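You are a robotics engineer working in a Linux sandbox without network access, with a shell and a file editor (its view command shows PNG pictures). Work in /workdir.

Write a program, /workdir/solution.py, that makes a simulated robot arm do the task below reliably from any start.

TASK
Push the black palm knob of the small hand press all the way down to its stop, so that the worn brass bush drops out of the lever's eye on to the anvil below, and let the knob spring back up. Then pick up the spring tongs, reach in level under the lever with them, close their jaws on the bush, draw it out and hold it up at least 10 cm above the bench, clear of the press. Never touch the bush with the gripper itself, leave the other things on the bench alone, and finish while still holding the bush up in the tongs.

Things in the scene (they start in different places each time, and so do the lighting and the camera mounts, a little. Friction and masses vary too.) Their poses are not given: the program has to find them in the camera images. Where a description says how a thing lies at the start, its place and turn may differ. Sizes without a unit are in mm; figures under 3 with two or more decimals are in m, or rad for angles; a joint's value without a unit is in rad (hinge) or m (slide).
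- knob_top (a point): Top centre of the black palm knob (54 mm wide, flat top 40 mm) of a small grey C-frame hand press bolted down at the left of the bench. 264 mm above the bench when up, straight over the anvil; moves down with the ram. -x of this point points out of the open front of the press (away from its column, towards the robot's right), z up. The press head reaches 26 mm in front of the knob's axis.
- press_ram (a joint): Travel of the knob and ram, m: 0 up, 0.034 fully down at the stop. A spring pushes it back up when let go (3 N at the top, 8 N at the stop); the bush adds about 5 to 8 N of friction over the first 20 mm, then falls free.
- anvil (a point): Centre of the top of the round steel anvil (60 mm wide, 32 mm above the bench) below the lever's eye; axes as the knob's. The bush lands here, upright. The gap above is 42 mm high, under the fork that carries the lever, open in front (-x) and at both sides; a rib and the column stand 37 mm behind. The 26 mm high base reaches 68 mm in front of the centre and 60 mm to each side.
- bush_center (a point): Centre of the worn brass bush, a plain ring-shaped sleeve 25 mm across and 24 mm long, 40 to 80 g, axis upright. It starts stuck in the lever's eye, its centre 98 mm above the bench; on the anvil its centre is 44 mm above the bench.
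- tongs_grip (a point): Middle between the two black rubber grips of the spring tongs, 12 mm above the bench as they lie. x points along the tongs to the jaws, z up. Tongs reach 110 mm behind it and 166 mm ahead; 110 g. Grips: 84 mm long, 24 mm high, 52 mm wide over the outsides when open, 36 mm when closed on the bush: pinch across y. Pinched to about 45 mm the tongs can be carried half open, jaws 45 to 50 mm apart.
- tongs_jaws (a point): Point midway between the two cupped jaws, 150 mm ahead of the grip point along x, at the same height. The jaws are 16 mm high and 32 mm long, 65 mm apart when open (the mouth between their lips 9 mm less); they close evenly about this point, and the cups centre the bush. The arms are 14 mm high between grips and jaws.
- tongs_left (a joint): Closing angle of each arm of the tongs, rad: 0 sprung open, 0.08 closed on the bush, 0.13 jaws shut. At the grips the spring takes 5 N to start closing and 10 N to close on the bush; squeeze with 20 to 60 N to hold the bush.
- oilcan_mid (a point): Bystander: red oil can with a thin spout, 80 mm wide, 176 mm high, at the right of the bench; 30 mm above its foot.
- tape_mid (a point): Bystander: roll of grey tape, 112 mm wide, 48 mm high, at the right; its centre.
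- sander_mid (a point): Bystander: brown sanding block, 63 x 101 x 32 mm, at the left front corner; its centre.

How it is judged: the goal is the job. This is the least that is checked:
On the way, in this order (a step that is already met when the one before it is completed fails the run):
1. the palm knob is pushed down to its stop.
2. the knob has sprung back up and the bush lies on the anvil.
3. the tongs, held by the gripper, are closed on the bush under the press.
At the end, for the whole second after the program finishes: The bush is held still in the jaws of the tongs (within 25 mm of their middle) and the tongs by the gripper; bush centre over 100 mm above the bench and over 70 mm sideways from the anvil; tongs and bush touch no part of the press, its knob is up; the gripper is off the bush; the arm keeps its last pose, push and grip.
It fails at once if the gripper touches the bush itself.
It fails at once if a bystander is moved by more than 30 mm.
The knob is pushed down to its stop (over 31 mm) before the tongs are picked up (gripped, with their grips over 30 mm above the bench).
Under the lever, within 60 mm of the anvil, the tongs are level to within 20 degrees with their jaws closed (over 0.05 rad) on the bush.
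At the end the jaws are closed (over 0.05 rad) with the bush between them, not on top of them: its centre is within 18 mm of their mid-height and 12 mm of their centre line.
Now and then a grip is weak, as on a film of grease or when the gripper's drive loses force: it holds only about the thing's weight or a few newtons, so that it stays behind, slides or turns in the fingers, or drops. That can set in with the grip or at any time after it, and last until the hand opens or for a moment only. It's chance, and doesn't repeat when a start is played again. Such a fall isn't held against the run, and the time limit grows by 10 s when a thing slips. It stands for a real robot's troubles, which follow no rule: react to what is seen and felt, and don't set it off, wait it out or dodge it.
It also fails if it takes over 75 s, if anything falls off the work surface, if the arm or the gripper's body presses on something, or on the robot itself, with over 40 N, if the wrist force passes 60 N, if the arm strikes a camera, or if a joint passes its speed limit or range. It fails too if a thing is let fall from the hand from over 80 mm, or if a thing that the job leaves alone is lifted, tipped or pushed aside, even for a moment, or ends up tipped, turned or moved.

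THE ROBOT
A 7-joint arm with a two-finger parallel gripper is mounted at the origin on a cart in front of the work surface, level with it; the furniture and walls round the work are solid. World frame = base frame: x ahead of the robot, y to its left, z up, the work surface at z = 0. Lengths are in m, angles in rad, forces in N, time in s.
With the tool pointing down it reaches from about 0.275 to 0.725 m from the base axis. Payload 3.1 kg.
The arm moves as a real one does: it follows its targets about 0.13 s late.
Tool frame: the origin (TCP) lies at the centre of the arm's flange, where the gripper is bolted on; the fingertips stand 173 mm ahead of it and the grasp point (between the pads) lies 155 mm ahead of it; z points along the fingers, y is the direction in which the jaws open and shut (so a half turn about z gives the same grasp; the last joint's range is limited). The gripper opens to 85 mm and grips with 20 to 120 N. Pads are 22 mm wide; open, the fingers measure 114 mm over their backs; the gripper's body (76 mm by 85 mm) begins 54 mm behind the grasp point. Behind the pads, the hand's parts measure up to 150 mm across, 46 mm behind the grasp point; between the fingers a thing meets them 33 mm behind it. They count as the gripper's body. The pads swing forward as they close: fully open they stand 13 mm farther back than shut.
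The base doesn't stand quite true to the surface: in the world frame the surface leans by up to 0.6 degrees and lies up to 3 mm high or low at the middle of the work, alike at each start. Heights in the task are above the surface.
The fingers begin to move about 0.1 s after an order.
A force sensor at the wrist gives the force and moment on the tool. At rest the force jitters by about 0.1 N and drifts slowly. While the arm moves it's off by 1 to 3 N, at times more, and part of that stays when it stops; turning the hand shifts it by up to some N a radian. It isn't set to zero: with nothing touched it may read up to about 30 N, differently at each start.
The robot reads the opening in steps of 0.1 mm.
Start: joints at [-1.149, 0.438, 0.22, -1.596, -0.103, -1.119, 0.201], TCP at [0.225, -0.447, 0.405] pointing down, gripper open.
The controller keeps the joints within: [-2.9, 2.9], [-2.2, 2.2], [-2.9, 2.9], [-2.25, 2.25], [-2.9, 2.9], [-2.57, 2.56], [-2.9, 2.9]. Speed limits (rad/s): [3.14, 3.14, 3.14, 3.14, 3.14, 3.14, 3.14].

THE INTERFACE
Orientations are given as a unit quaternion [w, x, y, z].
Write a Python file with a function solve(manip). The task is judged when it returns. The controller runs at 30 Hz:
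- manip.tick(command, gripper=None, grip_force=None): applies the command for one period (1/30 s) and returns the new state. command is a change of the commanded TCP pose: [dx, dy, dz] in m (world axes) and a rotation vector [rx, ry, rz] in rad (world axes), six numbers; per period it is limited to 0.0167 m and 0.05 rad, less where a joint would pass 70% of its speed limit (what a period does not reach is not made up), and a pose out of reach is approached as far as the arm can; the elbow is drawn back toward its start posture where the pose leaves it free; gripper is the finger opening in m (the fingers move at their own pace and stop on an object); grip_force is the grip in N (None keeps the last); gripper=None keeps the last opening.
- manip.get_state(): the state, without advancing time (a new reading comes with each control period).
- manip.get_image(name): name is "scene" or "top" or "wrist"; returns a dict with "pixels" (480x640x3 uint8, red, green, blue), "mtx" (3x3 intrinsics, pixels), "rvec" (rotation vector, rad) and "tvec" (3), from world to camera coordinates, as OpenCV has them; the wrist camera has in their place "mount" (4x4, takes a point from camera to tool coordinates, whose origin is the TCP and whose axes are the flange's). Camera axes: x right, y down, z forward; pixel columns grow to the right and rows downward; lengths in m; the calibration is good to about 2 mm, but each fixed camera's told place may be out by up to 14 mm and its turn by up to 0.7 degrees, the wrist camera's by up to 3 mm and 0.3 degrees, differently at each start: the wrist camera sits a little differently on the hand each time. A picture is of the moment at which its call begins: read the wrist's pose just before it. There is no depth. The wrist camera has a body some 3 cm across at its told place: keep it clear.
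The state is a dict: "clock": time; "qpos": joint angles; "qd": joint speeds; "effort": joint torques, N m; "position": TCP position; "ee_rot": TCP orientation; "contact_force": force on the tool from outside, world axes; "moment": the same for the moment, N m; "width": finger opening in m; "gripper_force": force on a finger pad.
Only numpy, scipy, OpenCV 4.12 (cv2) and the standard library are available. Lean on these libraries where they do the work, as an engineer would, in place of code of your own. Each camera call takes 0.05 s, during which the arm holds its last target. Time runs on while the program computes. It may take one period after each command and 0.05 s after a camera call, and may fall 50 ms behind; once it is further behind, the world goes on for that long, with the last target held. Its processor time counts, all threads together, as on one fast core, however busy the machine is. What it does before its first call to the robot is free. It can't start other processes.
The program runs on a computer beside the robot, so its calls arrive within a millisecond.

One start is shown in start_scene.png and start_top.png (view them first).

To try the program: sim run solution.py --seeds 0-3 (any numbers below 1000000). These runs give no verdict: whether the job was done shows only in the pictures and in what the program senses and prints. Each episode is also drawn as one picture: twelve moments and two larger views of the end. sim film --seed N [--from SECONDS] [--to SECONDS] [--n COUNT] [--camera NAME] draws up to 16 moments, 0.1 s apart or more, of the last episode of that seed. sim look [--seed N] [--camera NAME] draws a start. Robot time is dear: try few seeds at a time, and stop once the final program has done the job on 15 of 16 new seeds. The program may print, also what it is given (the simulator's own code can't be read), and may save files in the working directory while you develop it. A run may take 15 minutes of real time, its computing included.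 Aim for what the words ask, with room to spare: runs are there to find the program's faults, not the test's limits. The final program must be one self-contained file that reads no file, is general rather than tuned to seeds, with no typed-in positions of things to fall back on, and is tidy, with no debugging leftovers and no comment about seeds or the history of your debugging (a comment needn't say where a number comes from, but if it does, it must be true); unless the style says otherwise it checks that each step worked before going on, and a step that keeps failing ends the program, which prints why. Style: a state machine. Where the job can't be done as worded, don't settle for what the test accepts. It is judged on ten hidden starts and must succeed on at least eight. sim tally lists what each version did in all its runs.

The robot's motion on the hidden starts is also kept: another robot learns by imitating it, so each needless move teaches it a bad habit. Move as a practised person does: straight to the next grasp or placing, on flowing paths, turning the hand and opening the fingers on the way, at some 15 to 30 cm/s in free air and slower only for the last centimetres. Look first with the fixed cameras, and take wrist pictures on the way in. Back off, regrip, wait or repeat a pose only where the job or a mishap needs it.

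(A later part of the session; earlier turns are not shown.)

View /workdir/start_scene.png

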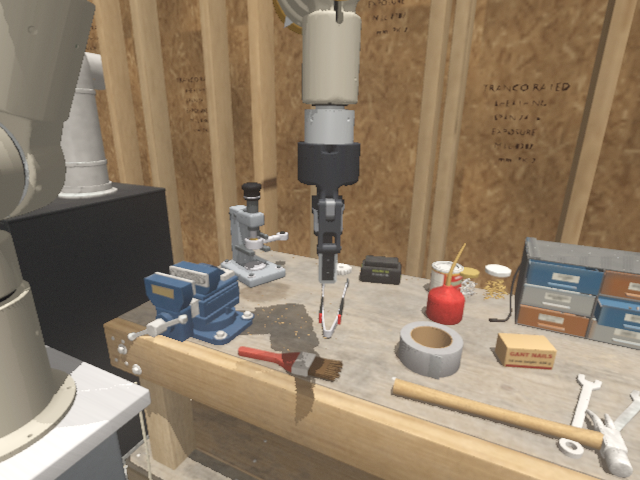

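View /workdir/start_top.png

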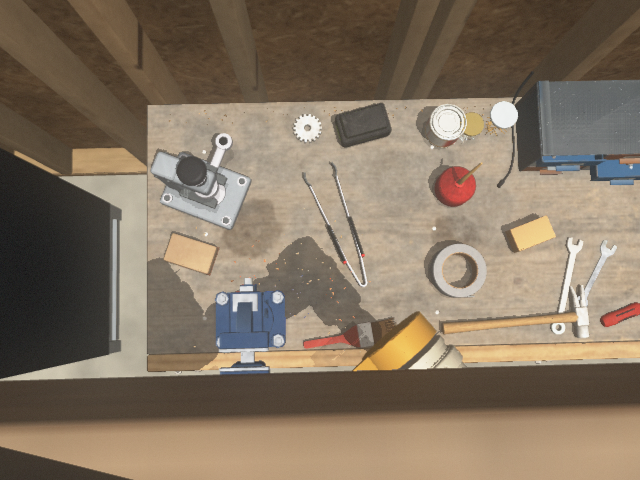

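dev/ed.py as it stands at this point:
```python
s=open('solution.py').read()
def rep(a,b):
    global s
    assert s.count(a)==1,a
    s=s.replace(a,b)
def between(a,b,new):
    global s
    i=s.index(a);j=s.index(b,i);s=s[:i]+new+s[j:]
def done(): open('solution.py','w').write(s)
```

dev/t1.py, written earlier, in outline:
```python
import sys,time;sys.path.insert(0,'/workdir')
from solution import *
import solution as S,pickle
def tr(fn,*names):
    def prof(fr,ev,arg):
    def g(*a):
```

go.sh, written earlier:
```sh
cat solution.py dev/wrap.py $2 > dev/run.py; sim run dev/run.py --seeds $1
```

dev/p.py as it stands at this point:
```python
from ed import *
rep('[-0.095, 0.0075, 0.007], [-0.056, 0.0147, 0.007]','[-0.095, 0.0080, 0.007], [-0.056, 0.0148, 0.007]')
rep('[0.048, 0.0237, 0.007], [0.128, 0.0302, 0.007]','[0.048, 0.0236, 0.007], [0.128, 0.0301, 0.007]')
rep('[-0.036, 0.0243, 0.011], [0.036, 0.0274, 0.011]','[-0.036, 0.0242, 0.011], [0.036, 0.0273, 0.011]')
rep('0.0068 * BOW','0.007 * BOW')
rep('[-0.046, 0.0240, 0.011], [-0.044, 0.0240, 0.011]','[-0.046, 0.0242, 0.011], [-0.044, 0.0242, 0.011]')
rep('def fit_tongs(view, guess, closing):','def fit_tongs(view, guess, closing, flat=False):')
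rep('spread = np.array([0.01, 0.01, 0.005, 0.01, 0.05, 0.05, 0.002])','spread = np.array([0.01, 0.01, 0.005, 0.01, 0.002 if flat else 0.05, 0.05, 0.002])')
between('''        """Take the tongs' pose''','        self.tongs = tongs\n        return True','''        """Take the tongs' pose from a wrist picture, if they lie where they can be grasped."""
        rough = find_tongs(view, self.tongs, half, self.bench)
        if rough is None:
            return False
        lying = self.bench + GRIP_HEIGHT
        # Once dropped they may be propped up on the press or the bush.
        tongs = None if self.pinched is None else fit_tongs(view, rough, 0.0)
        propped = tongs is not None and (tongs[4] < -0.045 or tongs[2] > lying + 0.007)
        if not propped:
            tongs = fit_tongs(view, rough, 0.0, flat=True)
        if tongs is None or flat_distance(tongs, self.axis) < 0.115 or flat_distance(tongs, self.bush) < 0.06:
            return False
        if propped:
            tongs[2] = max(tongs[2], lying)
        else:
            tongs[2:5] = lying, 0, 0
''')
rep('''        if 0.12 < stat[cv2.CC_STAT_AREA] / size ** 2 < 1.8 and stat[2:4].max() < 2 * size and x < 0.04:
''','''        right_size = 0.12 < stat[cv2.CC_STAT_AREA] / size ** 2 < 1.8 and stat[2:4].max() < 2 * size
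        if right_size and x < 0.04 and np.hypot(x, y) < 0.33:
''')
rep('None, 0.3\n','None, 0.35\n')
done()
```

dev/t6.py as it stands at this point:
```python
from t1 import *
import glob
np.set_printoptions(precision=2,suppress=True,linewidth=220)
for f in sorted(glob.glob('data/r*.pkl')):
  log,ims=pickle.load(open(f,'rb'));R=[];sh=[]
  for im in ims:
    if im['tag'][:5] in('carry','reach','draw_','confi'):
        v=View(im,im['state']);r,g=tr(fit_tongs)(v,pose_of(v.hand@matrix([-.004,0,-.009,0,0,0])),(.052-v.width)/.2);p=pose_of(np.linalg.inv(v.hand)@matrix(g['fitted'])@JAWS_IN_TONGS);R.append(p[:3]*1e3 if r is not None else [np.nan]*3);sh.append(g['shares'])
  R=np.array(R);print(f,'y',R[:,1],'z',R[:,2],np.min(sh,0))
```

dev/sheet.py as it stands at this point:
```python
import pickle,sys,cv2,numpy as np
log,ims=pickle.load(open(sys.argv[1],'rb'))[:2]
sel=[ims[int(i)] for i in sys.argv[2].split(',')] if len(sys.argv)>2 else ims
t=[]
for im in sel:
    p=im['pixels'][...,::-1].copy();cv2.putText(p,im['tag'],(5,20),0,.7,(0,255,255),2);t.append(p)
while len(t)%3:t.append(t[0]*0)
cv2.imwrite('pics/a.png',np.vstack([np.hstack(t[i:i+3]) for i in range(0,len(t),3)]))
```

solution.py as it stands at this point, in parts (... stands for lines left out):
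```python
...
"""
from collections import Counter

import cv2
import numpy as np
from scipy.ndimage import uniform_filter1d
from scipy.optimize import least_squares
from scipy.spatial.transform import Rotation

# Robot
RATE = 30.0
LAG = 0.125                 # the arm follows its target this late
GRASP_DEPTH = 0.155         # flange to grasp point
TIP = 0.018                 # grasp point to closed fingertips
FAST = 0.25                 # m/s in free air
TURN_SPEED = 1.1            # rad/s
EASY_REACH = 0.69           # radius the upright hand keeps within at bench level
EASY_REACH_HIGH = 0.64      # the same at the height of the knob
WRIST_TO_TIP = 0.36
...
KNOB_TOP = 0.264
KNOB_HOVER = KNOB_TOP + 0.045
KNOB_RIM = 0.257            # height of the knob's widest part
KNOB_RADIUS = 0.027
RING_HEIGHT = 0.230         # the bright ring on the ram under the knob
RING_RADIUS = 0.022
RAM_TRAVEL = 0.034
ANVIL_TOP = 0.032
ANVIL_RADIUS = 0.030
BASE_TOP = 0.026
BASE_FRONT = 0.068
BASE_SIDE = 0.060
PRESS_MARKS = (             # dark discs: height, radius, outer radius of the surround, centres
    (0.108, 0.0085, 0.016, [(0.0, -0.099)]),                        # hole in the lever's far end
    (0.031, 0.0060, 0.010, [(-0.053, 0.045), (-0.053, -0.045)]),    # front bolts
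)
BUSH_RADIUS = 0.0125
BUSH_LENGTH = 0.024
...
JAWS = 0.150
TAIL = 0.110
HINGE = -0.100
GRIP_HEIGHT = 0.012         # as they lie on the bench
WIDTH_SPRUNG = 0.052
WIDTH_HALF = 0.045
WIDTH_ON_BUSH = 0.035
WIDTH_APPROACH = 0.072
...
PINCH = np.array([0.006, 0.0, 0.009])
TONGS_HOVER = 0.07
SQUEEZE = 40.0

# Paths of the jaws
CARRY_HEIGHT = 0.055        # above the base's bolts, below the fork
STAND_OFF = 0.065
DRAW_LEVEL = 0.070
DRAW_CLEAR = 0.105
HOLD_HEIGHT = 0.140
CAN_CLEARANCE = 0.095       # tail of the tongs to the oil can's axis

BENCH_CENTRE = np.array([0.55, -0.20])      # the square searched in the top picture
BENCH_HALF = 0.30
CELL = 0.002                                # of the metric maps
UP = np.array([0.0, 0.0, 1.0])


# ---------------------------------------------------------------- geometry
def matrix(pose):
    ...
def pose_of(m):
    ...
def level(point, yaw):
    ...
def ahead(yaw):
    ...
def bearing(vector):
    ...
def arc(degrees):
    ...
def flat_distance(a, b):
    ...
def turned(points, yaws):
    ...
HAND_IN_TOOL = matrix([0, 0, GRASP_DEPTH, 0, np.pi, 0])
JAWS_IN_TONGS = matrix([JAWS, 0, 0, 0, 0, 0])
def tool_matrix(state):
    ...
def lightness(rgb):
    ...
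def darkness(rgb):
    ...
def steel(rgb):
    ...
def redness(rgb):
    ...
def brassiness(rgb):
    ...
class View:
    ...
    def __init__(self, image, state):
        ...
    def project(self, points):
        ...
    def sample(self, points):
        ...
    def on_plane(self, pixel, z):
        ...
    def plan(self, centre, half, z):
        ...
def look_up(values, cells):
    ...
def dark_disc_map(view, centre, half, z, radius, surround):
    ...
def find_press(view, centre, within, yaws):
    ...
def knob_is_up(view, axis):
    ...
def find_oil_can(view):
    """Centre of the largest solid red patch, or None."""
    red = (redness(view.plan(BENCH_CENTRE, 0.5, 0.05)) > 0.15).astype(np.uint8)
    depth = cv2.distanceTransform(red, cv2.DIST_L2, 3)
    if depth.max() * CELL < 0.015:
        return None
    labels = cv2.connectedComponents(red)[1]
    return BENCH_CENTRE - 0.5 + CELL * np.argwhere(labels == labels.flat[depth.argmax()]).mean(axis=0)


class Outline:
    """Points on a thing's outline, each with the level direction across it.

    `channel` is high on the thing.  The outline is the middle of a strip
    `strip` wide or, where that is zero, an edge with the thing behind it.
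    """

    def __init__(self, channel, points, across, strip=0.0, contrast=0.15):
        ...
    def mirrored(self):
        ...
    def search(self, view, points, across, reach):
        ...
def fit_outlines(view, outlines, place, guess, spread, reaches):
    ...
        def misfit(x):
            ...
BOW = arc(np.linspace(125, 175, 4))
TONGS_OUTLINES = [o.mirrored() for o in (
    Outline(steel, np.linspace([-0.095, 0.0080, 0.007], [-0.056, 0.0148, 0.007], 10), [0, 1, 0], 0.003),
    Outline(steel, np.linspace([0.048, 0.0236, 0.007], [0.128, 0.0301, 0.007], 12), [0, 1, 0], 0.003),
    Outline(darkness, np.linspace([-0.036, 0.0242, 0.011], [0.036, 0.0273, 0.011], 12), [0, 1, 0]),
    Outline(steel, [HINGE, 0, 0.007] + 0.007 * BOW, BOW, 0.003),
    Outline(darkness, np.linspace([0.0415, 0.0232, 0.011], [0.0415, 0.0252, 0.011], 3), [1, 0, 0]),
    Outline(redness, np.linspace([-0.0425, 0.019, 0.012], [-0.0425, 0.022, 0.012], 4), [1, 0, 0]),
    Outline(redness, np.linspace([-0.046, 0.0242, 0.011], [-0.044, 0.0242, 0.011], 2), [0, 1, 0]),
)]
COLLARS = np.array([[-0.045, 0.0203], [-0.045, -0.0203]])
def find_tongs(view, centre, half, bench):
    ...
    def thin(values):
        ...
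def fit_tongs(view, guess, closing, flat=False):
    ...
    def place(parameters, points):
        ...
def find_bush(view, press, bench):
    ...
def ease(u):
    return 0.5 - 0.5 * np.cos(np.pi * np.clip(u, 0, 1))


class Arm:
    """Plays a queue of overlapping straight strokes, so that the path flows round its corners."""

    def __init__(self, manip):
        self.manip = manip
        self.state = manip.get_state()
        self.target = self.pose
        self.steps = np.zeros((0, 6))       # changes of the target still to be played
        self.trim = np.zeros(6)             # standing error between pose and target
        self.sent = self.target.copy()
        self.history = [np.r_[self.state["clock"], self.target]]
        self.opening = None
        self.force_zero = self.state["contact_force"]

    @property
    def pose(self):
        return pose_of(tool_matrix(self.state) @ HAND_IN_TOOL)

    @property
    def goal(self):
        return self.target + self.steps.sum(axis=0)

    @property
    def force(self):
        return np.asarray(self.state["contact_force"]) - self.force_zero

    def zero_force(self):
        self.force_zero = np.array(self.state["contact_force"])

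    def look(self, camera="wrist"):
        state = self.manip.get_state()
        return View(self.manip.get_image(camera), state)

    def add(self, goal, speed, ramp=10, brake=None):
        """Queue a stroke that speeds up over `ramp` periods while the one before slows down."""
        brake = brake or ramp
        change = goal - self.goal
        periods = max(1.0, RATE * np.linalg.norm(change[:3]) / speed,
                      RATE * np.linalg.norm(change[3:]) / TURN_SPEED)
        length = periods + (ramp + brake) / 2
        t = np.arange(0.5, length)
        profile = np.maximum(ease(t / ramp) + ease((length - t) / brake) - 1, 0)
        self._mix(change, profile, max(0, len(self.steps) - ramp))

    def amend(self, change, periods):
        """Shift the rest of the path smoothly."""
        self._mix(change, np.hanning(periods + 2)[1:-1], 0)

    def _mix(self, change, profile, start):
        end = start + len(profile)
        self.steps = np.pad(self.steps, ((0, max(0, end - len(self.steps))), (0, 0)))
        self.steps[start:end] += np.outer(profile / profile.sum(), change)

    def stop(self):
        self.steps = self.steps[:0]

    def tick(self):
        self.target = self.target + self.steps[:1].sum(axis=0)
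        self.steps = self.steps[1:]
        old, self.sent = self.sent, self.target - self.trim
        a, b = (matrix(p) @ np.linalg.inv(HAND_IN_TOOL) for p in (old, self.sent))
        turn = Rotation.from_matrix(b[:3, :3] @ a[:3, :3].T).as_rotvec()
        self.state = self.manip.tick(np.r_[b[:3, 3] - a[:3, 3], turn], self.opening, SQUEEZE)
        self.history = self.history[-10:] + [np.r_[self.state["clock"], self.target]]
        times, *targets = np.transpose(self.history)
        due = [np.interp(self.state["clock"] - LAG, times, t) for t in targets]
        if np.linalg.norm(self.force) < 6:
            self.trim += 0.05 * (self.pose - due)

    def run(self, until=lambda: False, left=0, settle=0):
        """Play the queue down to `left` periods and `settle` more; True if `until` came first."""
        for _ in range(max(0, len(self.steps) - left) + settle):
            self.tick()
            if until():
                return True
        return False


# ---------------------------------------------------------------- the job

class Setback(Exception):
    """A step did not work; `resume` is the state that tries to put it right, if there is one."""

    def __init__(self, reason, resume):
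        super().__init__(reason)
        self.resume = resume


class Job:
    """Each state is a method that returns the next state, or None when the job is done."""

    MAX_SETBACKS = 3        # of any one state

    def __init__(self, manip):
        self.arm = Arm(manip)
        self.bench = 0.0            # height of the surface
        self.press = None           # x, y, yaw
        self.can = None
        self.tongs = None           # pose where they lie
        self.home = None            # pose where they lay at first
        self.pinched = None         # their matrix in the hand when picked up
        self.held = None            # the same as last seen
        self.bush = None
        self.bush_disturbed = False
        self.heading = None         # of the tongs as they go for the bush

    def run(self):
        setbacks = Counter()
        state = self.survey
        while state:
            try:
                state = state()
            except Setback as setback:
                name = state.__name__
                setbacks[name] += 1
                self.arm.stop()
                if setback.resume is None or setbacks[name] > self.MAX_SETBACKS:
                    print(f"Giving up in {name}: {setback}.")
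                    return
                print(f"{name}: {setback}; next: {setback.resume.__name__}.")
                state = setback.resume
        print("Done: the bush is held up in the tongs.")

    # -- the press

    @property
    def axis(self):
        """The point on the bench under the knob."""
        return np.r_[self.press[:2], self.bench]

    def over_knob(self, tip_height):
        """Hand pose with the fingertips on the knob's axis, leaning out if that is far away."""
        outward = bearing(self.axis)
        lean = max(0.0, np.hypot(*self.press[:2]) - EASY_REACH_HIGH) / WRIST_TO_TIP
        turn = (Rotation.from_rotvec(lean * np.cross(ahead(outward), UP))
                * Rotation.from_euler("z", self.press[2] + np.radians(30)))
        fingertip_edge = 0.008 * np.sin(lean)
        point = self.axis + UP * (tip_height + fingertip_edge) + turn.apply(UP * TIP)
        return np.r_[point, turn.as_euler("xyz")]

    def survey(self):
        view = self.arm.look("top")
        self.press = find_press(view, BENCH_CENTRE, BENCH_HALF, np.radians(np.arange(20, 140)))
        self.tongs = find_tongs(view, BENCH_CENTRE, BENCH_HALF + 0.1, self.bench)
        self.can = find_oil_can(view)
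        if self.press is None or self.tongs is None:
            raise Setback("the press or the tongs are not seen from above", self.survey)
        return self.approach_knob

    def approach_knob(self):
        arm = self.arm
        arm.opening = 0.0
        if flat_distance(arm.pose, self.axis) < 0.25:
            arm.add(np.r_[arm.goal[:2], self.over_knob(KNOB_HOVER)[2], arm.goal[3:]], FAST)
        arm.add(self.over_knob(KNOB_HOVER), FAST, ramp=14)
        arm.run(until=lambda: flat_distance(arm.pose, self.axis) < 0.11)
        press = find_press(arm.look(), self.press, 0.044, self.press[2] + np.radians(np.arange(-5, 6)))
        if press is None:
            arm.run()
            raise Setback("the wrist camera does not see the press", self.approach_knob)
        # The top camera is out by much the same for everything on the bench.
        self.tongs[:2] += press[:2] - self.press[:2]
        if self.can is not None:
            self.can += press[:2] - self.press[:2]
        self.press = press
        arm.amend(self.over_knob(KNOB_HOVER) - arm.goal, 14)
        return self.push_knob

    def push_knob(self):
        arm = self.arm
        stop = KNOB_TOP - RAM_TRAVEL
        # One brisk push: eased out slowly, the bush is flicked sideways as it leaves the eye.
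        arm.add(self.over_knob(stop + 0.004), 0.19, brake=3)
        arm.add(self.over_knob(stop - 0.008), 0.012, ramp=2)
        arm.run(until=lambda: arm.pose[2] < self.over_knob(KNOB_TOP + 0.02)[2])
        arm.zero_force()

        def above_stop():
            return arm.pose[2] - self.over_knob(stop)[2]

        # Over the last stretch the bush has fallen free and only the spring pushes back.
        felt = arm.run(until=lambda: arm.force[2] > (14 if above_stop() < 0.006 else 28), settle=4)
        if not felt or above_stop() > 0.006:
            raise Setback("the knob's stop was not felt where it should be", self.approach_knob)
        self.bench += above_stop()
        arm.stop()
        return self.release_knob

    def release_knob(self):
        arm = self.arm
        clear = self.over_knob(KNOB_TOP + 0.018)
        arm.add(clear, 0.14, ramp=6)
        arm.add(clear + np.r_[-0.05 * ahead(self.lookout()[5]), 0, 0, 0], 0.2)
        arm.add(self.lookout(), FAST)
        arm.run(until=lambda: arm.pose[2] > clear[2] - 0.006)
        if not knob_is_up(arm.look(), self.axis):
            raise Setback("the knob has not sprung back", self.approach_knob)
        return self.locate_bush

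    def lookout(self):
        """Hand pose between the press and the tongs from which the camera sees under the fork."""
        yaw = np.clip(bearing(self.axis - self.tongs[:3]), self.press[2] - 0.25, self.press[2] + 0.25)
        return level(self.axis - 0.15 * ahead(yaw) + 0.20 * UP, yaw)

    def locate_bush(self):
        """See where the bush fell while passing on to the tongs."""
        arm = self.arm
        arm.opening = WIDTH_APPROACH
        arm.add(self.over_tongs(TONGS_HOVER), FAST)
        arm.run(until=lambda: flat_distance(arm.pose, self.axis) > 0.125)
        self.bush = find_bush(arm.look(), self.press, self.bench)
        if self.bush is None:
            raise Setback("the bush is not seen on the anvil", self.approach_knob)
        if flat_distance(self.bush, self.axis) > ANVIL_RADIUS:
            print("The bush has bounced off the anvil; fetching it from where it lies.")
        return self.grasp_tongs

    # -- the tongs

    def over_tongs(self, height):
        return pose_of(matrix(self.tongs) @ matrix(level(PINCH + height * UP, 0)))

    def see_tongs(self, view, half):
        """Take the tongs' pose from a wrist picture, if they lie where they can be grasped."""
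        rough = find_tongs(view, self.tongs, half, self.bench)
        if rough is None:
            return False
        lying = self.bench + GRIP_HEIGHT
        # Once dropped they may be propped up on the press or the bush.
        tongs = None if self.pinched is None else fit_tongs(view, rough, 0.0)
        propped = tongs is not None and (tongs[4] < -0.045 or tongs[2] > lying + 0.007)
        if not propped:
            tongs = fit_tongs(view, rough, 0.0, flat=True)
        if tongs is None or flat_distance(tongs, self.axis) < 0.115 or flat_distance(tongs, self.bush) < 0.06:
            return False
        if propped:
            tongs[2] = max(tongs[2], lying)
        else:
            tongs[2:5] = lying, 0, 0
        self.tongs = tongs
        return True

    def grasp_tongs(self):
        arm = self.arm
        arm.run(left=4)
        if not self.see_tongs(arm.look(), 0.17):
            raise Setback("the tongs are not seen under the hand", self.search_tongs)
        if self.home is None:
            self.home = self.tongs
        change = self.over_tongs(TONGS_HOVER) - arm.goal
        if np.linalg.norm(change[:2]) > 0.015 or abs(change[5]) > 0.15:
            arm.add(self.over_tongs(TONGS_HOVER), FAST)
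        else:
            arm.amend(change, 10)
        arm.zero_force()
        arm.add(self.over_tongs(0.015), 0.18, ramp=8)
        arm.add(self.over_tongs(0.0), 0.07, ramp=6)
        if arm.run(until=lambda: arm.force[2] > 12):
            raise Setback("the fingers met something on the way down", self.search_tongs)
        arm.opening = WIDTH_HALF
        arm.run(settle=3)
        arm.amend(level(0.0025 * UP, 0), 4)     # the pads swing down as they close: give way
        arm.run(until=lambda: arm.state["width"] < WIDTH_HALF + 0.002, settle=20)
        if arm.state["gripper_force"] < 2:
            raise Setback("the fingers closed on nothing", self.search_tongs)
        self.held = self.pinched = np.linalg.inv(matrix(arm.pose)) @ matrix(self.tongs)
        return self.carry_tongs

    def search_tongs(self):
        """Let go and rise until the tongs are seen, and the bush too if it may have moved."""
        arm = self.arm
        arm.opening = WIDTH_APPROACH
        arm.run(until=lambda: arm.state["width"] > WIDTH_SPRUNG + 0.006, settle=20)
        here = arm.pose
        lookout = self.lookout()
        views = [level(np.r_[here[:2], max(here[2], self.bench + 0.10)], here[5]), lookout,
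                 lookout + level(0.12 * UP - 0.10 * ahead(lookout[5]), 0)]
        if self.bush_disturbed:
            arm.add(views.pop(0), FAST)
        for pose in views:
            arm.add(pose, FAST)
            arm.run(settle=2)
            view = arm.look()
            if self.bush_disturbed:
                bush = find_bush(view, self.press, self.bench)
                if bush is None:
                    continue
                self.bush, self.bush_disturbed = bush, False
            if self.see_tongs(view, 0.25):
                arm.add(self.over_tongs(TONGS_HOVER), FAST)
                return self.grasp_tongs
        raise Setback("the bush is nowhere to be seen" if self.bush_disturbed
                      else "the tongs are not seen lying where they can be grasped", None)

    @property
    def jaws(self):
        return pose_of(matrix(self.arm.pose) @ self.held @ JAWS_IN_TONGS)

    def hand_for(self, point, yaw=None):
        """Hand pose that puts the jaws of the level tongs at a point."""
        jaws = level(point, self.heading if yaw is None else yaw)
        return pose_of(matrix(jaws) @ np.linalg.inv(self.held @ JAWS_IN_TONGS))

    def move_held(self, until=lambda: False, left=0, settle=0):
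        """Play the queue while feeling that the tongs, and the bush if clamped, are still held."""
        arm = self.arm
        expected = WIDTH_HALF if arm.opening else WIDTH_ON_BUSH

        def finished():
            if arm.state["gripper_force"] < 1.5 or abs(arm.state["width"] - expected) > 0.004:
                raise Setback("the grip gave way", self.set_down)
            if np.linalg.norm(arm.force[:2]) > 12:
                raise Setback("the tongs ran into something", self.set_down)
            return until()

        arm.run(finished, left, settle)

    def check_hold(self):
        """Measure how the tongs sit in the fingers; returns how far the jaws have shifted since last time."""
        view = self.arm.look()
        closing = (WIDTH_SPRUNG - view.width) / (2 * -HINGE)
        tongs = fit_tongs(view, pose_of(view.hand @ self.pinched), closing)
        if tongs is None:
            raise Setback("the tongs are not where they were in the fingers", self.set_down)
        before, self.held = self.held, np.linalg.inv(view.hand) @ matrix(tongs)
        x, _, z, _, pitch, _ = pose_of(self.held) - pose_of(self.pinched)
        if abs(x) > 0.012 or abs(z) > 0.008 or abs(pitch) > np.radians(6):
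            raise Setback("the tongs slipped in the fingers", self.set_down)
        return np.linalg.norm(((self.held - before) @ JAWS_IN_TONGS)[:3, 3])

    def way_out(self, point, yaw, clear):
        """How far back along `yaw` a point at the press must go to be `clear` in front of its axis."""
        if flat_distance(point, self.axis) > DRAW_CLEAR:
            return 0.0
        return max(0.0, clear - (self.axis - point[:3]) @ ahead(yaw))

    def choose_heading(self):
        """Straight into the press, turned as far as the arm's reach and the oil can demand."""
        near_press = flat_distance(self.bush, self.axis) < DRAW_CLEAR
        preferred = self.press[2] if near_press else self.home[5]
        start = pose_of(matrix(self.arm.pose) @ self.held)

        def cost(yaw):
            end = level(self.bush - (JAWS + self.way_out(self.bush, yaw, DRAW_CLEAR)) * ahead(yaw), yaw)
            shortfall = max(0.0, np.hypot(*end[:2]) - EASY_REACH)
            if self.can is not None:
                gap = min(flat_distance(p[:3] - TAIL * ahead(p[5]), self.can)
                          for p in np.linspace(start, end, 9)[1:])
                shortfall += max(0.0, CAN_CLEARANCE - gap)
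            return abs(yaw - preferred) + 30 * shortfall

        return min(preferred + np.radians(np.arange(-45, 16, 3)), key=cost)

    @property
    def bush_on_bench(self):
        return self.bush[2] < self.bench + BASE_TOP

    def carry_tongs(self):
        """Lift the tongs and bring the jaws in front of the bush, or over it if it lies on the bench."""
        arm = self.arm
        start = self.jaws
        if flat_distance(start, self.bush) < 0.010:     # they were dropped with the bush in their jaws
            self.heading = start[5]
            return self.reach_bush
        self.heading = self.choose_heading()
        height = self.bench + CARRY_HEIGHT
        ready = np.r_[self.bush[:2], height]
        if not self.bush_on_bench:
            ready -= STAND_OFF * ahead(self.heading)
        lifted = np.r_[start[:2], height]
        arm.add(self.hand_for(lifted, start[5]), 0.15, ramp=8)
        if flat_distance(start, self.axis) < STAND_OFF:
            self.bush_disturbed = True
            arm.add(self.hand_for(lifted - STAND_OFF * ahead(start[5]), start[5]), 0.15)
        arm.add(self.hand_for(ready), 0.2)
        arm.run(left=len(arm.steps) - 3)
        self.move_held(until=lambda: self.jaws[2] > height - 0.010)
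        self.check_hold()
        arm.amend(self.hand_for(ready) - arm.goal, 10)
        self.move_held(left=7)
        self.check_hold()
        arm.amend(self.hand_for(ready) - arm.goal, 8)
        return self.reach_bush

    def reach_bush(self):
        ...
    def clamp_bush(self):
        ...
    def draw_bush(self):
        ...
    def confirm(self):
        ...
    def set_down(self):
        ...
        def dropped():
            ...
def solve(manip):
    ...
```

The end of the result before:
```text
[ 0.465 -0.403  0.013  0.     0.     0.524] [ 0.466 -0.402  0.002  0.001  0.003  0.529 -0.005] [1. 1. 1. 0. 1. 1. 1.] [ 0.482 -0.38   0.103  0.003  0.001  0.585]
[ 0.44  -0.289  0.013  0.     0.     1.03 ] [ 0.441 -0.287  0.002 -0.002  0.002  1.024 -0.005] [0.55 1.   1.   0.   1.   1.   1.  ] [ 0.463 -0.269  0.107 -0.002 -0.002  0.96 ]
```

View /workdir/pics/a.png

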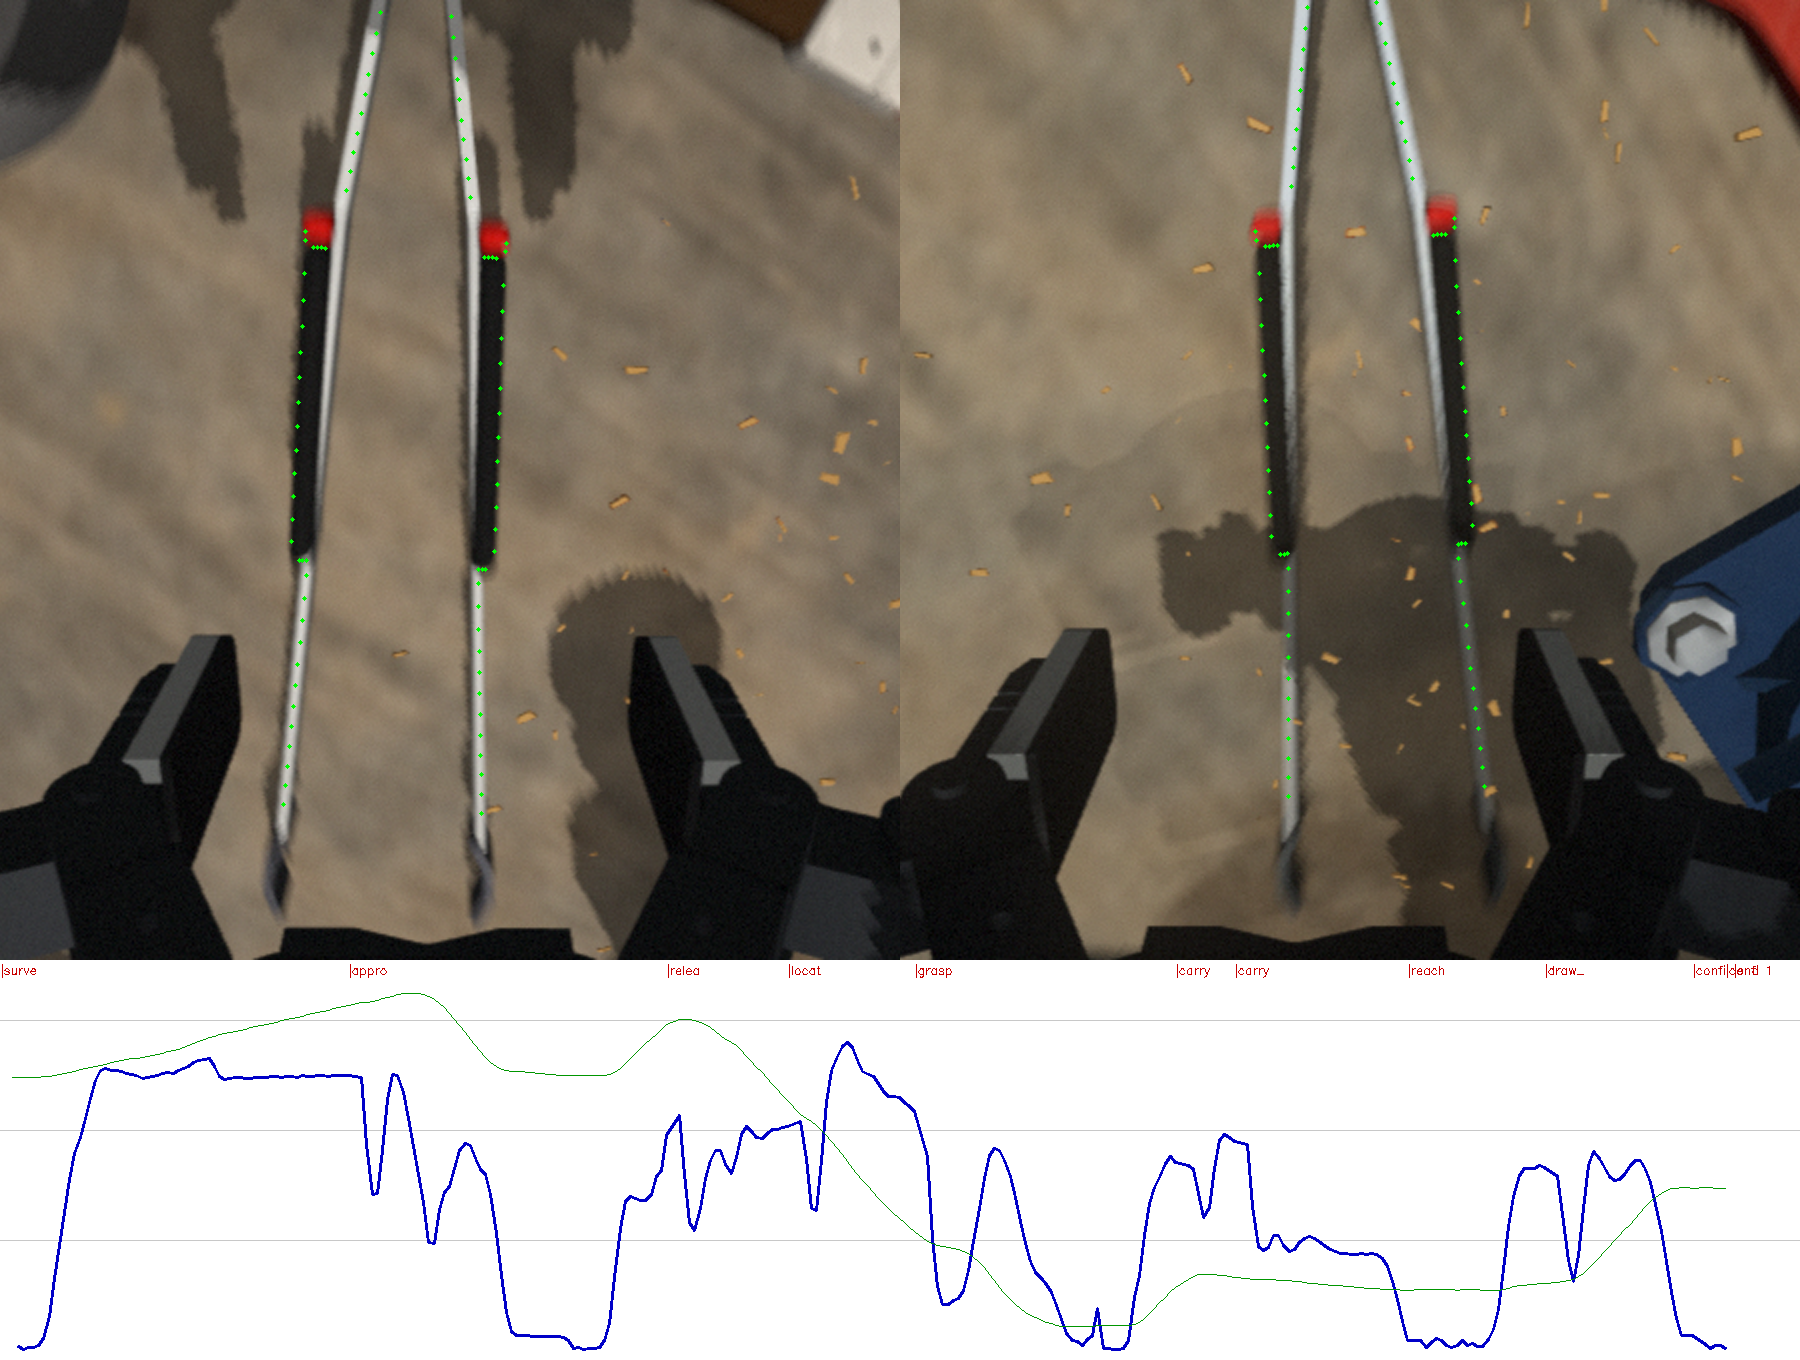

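```bash
cd /workdir; cat > dev/p.py <<'E'
from ed import *
rep('''    spread = np.array([0.01, 0.01, 0.005, 0.01, 0.002 if flat else 0.05, 0.05, 0.002])
''','''    spread = np.array([0.01, 0.01, 0.001, 0.002, 0.002, 0.05, 0.001] if flat else
                      [0.01, 0.01, 0.005, 0.010, 0.050, 0.05, 0.002])
''')
done()
E
python dev/p.py
cat > dev/mk.sh <<'EE'
cat > dev/f.py <<E
_T=[]
def FAULT(s,g,f):
    t=s.m.get_state()['clock']
    if not _T and s.name=='$2' and t-s.t0>$3:_T.append(t)
    if _T and t-_T[0]<0.3: return ${4:-0.06},f
    return g,f
E
sh dev/go.sh $1 dev/f.py | cut -c1-190 | grep -vE "survey|approach_knob|push_knob|release_knob"
EE
sh dev/mk.sh 10 draw_bush 0.85; sh dev/mk.sh 16 draw_bush 0.25; sh dev/mk.sh 17 reach_bush 0.7; sh dev/mk.sh 18 draw_bush 0.9 0.044;
```

```text
seed 10: stopped at 17.04 s: the arm or the gripper's body pressed on something with over 40 N (gripper body on bench_vice_c9) (17.04 s)
  peaks (forces smoothed over 0.04 s; joint_speed as a share of its limit): {'wrist_N': 39.92, 'joint_speed': 0.28}
  printed:
     4.35 locate_bush F3 w67.7 | find_bush [618.3 -34.8  44.8]
     4.97 grasp_tongs F18 w45.7 | fit_tongs [ 484.  -328.2   10.    -0.     0.    27. ]
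     6.98 carry_tongs F20 w45.2 | fit_tongs held [ -6.1  -2.1 -11.1   0.   -0.6  -0.6] | fit_tongs held [ -6.2  -2.1 -10.9   0.1  -0.5  -0.6]
     8.05 reach_bush F3 w45.2 | fit_tongs held [ -6.2  -2.1 -10.8   0.1  -0.5  -0.6]
     9.17 clamp_bush F0 w33.7
     9.47 draw_bush F3 w42.0 | fit_tongs held [ -6.4  -2.3 -12.7   0.1  -0.1  -0.9]
    draw_bush: the grip gave way; next: set_down.
    10.48 set_down F3 w46.8
    10.85 search_tongs F3 w71.9 | find_bush [ 555.2 -138.5   12.8] | fit_tongs [ 525.4 -269.1    7.6    0.     0.6   78.5] | fit_tongs [ 525.3 -269.2    9.3    0.     0.    78.6]
    13.08 grasp_tongs F14 w45.7 | fit_tongs [ 524.3 -269.1    9.5    0.1    0.3   78.5] | fit_tongs [ 524.3 -269.1    9.6    0.     0.    78.5]
    15.37 carry_tongs F16 w45.2 | fit_tongs held [ -6.7  -2.2 -11.2  -0.   -0.4  -0.4] | fit_tongs held [ -6.6  -2.2 -11.5   0.   -0.6  -0.5]
    16.57 reach_bush F62 w45.2
    reach_bush: the tongs ran into something; next: set_down.
    17.03 set_down F0 w45.2
    bench 0.8 heading 27 jaws [ 564.2 -141.7   46.8   -1.    -1.    26.8] q7max 2.33 q4max -1.07 trim [ 1.7 -3.   3.4 -0.1  0.3  0. ]
seed 10 drawn, picture: /workdir/pics/film_48_10.png
1 run
seed 16: ran (19.25 s)
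  peaks (forces smoothed over 0.04 s; joint_speed as a share of its limit): {'wrist_N': 22.3, 'joint_speed': 0.25}
  printed:
     4.55 locate_bush F4 w71.9 | find_bush [667.8 -33.9  44.2]
     5.30 grasp_tongs F15 w45.7 | fit_tongs [ 429.5 -287.5   12.9   -0.     0.    40.3]
     7.42 carry_tongs F17 w45.2 | fit_tongs held [-5.9 -1.  -7.2  0.1 -0.7 -0.1] | fit_tongs held [-5.8 -1.  -7.3  0.1 -1.  -0.2]
     8.68 reach_bush F3 w45.2 | fit_tongs held [-5.9 -0.9 -7.2  0.  -0.8 -0.1]
     9.80 clamp_bush F1 w33.7
    10.10 draw_bush F3 w42.0
    draw_bush: the grip gave way; next: set_down.
    10.53 set_down F2 w46.8
    10.87 search_tongs F3 w71.9 | find_bush [660.6 -58.4  44.2] | fit_tongs [ 602.7 -225.8   16.7   -0.1   -5.1   70. ]
    12.12 grasp_tongs F13 w45.6 | fit_tongs [ 602.8 -226.1   18.5   -0.1   -6.5   69.9]
    13.97 carry_tongs F13 w45.2 | fit_tongs held [-6.  -0.9 -8.8  0.  -1.  -0.4] | fit_tongs held [-6.2 -0.9 -8.6  0.2 -0.9 -0.3]
    14.90 reach_bush F2 w45.2 | fit_tongs held [-6.2 -0.9 -8.7  0.1 -0.9 -0.4]
    16.02 clamp_bush F1 w33.6
    16.32 draw_bush F3 w33.6 | fit_tongs held [ -6.5  -0.9 -10.    0.1  -0.3  -0.4]
    17.63 confirm F1 w33.6 | fit_tongs held [-6.6 -0.9 -9.9  0.1 -0.1 -0.4] | fit_tongs held [-6.6 -0.9 -9.9  0.2 -0.2 -0.4]
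    Done: the bush is held up in the tongs.
    bench 0.2 heading 70 jaws [ 633.3 -131.9  136.5    0.2    0.6   70. ] q7max 2.09 q4max -0.96 trim [ 0.2 -3.   2.3 -0.   0.4 -0. ]
    r37331
seed 16 drawn, picture: /workdir/pics/film_49_16.png
1 run
seed 17: ran (25.5 s)
  peaks (forces smoothed over 0.04 s; joint_speed as a share of its limit): {'wrist_N': 24.11, 'joint_speed': 0.27}
  printed:
     4.32 locate_bush F2 w71.9 | find_bush [ 661.2 -146.9   44.4]
     5.03 grasp_tongs F16 w45.7 | fit_tongs [ 501.7 -375.2   12.4   -0.     0.    30.7]
     6.95 carry_tongs F23 w45.2 | fit_tongs held [-6.1 -0.9 -7.6  0.2 -0.6 -0.1] | fit_tongs held [-6.1 -1.  -7.6  0.1 -0.5 -0.1]
     7.85 reach_bush F2 w53.4
    reach_bush: the grip gave way; next: set_down.
     8.72 set_down F2 w46.8
     9.08 search_tongs F3 w71.9 | find_bush [ 660.9 -146.7   44.4] | fit_tongs [ 589.1 -284.    19.6    0.1   -6.6   62.2]
    10.30 grasp_tongs F14 w45.7 | fit_tongs [ 589.2 -284.2   18.9   -0.1   -5.7   62.2]
    12.08 carry_tongs F0 w45.7
    12.08 reach_bush F12 w45.2 | fit_tongs held [-5.4 -0.8 -7.2  0.3 -2.9 -2.1]
    reach_bush: the jaws are not round the bush; next: set_down.
    12.77 set_down F2 w45.2
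    15.07 search_tongs F3 w71.9 | find_bush [ 661.5 -147.9   44.4] | fit_tongs [ 505.4 -369.2   10.2    0.2    2.    29.7] | fit_tongs [ 505.6 -369.4   12.     0.     0.    29.5]
    17.73 grasp_tongs F16 w45.7 | fit_tongs [ 504.9 -369.6   13.     0.     0.2   29.4] | fit_tongs [ 504.9 -369.6   12.8    0.     0.    29.4]
    20.05 carry_tongs F24 w45.2 | fit_tongs held [-6.7 -1.  -8.2  0.1 -0.6 -0. ] | fit_tongs held [-6.7 -0.9 -8.1  0.2 -0.5  0. ]
    20.98 reach_bush F2 w45.2 | fit_tongs held [-6.6 -0.9 -8.2  0.1 -0.7 -0. ]
    22.10 clamp_bush F0 w33.9
    22.40 draw_bush F3 w33.9 | fit_tongs held [-6.9 -0.9 -9.8  0.1  0.1  0. ]
    23.88 confirm F1 w33.9 | fit_tongs held [ -6.8  -1.  -10.    0.    0.   -0. ] | fit_tongs held [-6.8 -1.  -9.9  0.1  0.  -0. ]
    Done: the bush is held up in the tongs.
    bench 0.4 heading 62 jaws [ 613.2 -240.3  136.8    0.     0.6   62.1] q7max 2.27 q4max -0.88 trim [-0.  -3.   2.4 -0.   0.4 -0.1]
    r72572
seed 17 drawn, picture: /workdir/pics/film_50_17.png
1 run
seed 18: ran (22.08 s)
  peaks (forces smoothed over 0.04 s; joint_speed as a share of its limit): {'wrist_N': 22.79, 'joint_speed': 0.25}
  printed:
     4.72 locate_bush F4 w71.9 | find_bush [699.4 -52.6  43.8]
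     5.40 grasp_tongs F13 w45.6 | fit_tongs [ 559.9 -313.     9.6    0.     0.1   56.5]
     7.35 carry_tongs F15 w45.2 | fit_tongs held [-3.7  0.  -8.3  0.1 -0.8  0.1] | fit_tongs held [-3.7 -0.  -8.3  0.1 -0.7  0.1]
     8.22 reach_bush F2 w45.2 | fit_tongs held [-3.6  0.  -8.4  0.1 -0.9  0.1]
     9.33 clamp_bush F1 w33.7
     9.63 draw_bush F3 w42.2 | fit_tongs held [-4.1  0.  -9.5  0.1  0.   0.1]
    draw_bush: the grip gave way; next: set_down.
    10.72 set_down F3 w45.0
    12.35 search_tongs F3 w71.9 | find_bush [ 704.4 -170.4   11.8] | fit_tongs [ 559.7 -311.1   11.4    0.2    1.6   56.4] | fit_tongs [ 559.8 -311.1   11.9    0.     0.    56.4]
    15.08 grasp_tongs F17 w45.6 | fit_tongs [ 559.7 -311.7   11.2    0.1    1.2   56.3] | fit_tongs [ 559.7 -311.7   11.5    0.     0.1   56.3]
    17.40 carry_tongs F15 w45.2 | fit_tongs held [-6.4 -0.1 -7.8  0.  -0.7  0.1] | fit_tongs held [-6.6 -0.1 -7.5  0.  -0.5  0.1]
    18.13 reach_bush F2 w45.2 | fit_tongs held [-6.7 -0.  -7.4  0.1 -0.4  0.1]
    18.95 clamp_bush F1 w35.4
    19.25 draw_bush F3 w35.4 | fit_tongs held [-6.8  0.  -8.8  0.1 -0.5  0.1]
    20.47 confirm F1 w35.4 | fit_tongs held [-6.9  0.  -8.7  0.1  0.3  0.1] | fit_tongs held [-6.8 -0.  -8.8  0.   0.2  0.1]
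    Done: the bush is held up in the tongs.
    bench -0.2 heading 56 jaws [ 703.6 -171.3  135.9    0.1    0.5   56.4] q7max 2.04 q4max -0.90 trim [-0.3 -2.6  2.   0.   0.4 -0. ]
    r33853
seed 18 drawn, picture: /workdir/pics/film_51_18.png
1 run
```

```bash
cd /workdir; cat > dev/p.py <<'E'
from ed import *
rep('class Outline:','''def find_vise(view):
    """Points (n, 2) that cover the solid blue things on the bench."""
    plan = view.plan(BENCH_CENTRE, 0.5, 0.05).astype(np.float32)
    blue = (plan[..., 2] > 1.25 * plan[..., 0] + 5).astype(np.uint8)
    blue = cv2.morphologyEx(blue, cv2.MORPH_OPEN, np.ones((5, 5), np.uint8))
    return BENCH_CENTRE - 0.5 + 4 * CELL * np.argwhere(blue[::4, ::4])


class Outline:''')
rep('"""Centre of the largest solid red patch, or None."""','"""Centre (1, 2) of the largest solid red patch; empty if there is none."""')
rep('''    if depth.max() * CELL < 0.015:
        return None''','''    if depth.max() * CELL < 0.015:
        return np.zeros((0, 2))''')
rep('''    return BENCH_CENTRE - 0.5 + CELL * np.argwhere(labels == labels.flat[depth.argmax()]).mean(axis=0)''','''    cells = np.argwhere(labels == labels.flat[depth.argmax()])
    return BENCH_CENTRE - 0.5 + CELL * cells.mean(axis=0, keepdims=True)''')
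rep('        self.can = None\n','        self.can = None             # places to keep clear of\n        self.vise = None\n')
rep('        self.can = find_oil_can(view)\n','        self.can, self.vise = find_oil_can(view), find_vise(view)\n')
between('        self.tongs[:2] += press','        self.press = press','''        error = press[:2] - self.press[:2]
        self.tongs[:2] += error
        self.can += error
        self.vise += error
''')
between('    def choose_heading','    @property\n    def bush_on_bench','''    def choose_heading(self):
        """Straight into the press, turned as far as the arm's reach, the oil can and the vise demand."""
        start = pose_of(matrix(self.arm.pose) @ self.held)
        preferred = self.press[2] if flat_distance(self.bush, self.axis) < DRAW_CLEAR else start[5]

        def intrusion(path, places, clearance):
            return clearance - cdist(path[:, :2], places).min(initial=clearance)

        def cost(yaw):
            inner, outer = (level(self.bush - (JAWS + back) * ahead(yaw), yaw)
                            for back in (0.0, self.way_out(self.bush, yaw, DRAW_CLEAR)))
            grips = np.r_[np.linspace(start, outer, 5)[2:], np.linspace(outer, inner, 4)]
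            tails = grips[:, :3] - TAIL * arc(np.degrees(grips[:, 5]))
            shortfall = (max(0.0, np.hypot(*outer[:2]) - EASY_REACH)
                         + intrusion(tails, self.can, CAN_CLEARANCE)
                         + intrusion(grips, self.vise, VISE_CLEARANCE))
            return abs(yaw - preferred) + 30 * shortfall

        return min(preferred + np.radians(np.arange(-45, 46, 3)), key=cost)

''')
rep("to the oil can's axis\n","to the oil can's axis\nVISE_CLEARANCE = 0.095      # middle of the hand to the vise\n")
rep('from scipy.spatial.transform','from scipy.spatial.distance import cdist\nfrom scipy.spatial.transform')
rep('''            self.heading = start[5]
''','''            self.heading = start[5]
            arm.add(self.hand_for(start[:3] + 0.004 * UP), 0.09, ramp=6)
            arm.run(settle=3)
            self.check_hold()
''')
rep('''        if self.bush_disturbed:
            arm.add(views.pop(0), FAST)
''','')
done()
E
python dev/p.py; cat > dev/t11.py <<'E'
from t1 import *
import glob,types
o=[]
for f in sorted(glob.glob('data/r*.pkl')):
    ims=pickle.load(open(f,'rb'))[1];v=View(ims[0],ims[0]['state']);V=find_vise(v);C=find_oil_can(v)
    im=v.pixels[...,::-1].copy()
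    for u in v.project(np.c_[np.r_[V,C],np.full(len(V)+len(C),.05)]):cv2.circle(im,tuple(u.astype(int)),1,(0,255,0),-1)
    o.append(im[90:380,140:540])
o=o[:20];o+=[o[0]*0]*(-len(o)%5)
cv2.imwrite('pics/a.png',np.vstack([np.hstack(o[i:i+5]) for i in range(0,len(o),5)]))
j=Job.__new__(Job);j.bench=0;j.vise=V;j.held=np.eye(4);j.arm=types.SimpleNamespace(pose=np.array([.48,-.3,.012,0,0,.5]))
for c in([.54,-.49],[.62,-.5]):
  j.can=np.array([c])
  for x in(.56,.63,.70):
    row=[]
    for y in(0.01,-.07,-.15):
        for a in(54,90):
            j.press=np.array([x,y,np.radians(a)]);j.bush=np.array([x,y,.044]);t=time.process_time();h=j.choose_heading();t=time.process_time()-t
            g=j.bush-.255*ahead(h);row.append('%d>%d(r%d c%d v%d)'%(a,np.degrees(h),np.hypot(*g[:2])*1e3,flat_distance(g-.11*ahead(h),c)*1e3,cdist([g[:2]],V).min()*1e3))
    print(x,*row,round(t*1e3))
E
python dev/t11.py
```

View /workdir/pics/a.png

```text
0.56 54>72(r534 c178 v110) 90>90(r611 c136 v181) 54>59(r521 c192 v123) 90>75(r586 c100 v178) 54>54(r543 c199 v179) 90>69(r608 c110 v226) 3
0.63 54>57(r531 c222 v101) 90>90(r675 c162 v244) 54>54(r553 c176 v140) 90>65(r607 c104 v192) 54>54(r597 c132 v203) 90>57(r611 c113 v215) 3
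0.7 54>54(r584 c211 v153) 90>78(r689 c165 v258) 54>54(r615 c136 v190) 90>63(r655 c94 v230) 54>48(r628 c108 v219) 90>48(r628 c108 v219) 3
0.56 54>72(r534 c237 v110) 90>90(r611 c156 v181) 54>59(r521 c267 v123) 90>87(r635 c102 v222) 54>54(r543 c279 v179) 90>84(r668 c99 v272) 3
0.63 54>57(r531 c277 v101) 90>90(r675 c145 v244) 54>54(r553 c244 v140) 90>78(r659 c98 v239) 54>54(r597 c211 v203) 90>72(r676 c102 v274) 3
0.7 54>54(r584 c253 v153) 90>78(r689 c153 v258) 54>54(r615 c190 v190) 90>69(r682 c102 v256) 54>54(r655 c145 v246) 90>60(r682 c107 v272) 3
```

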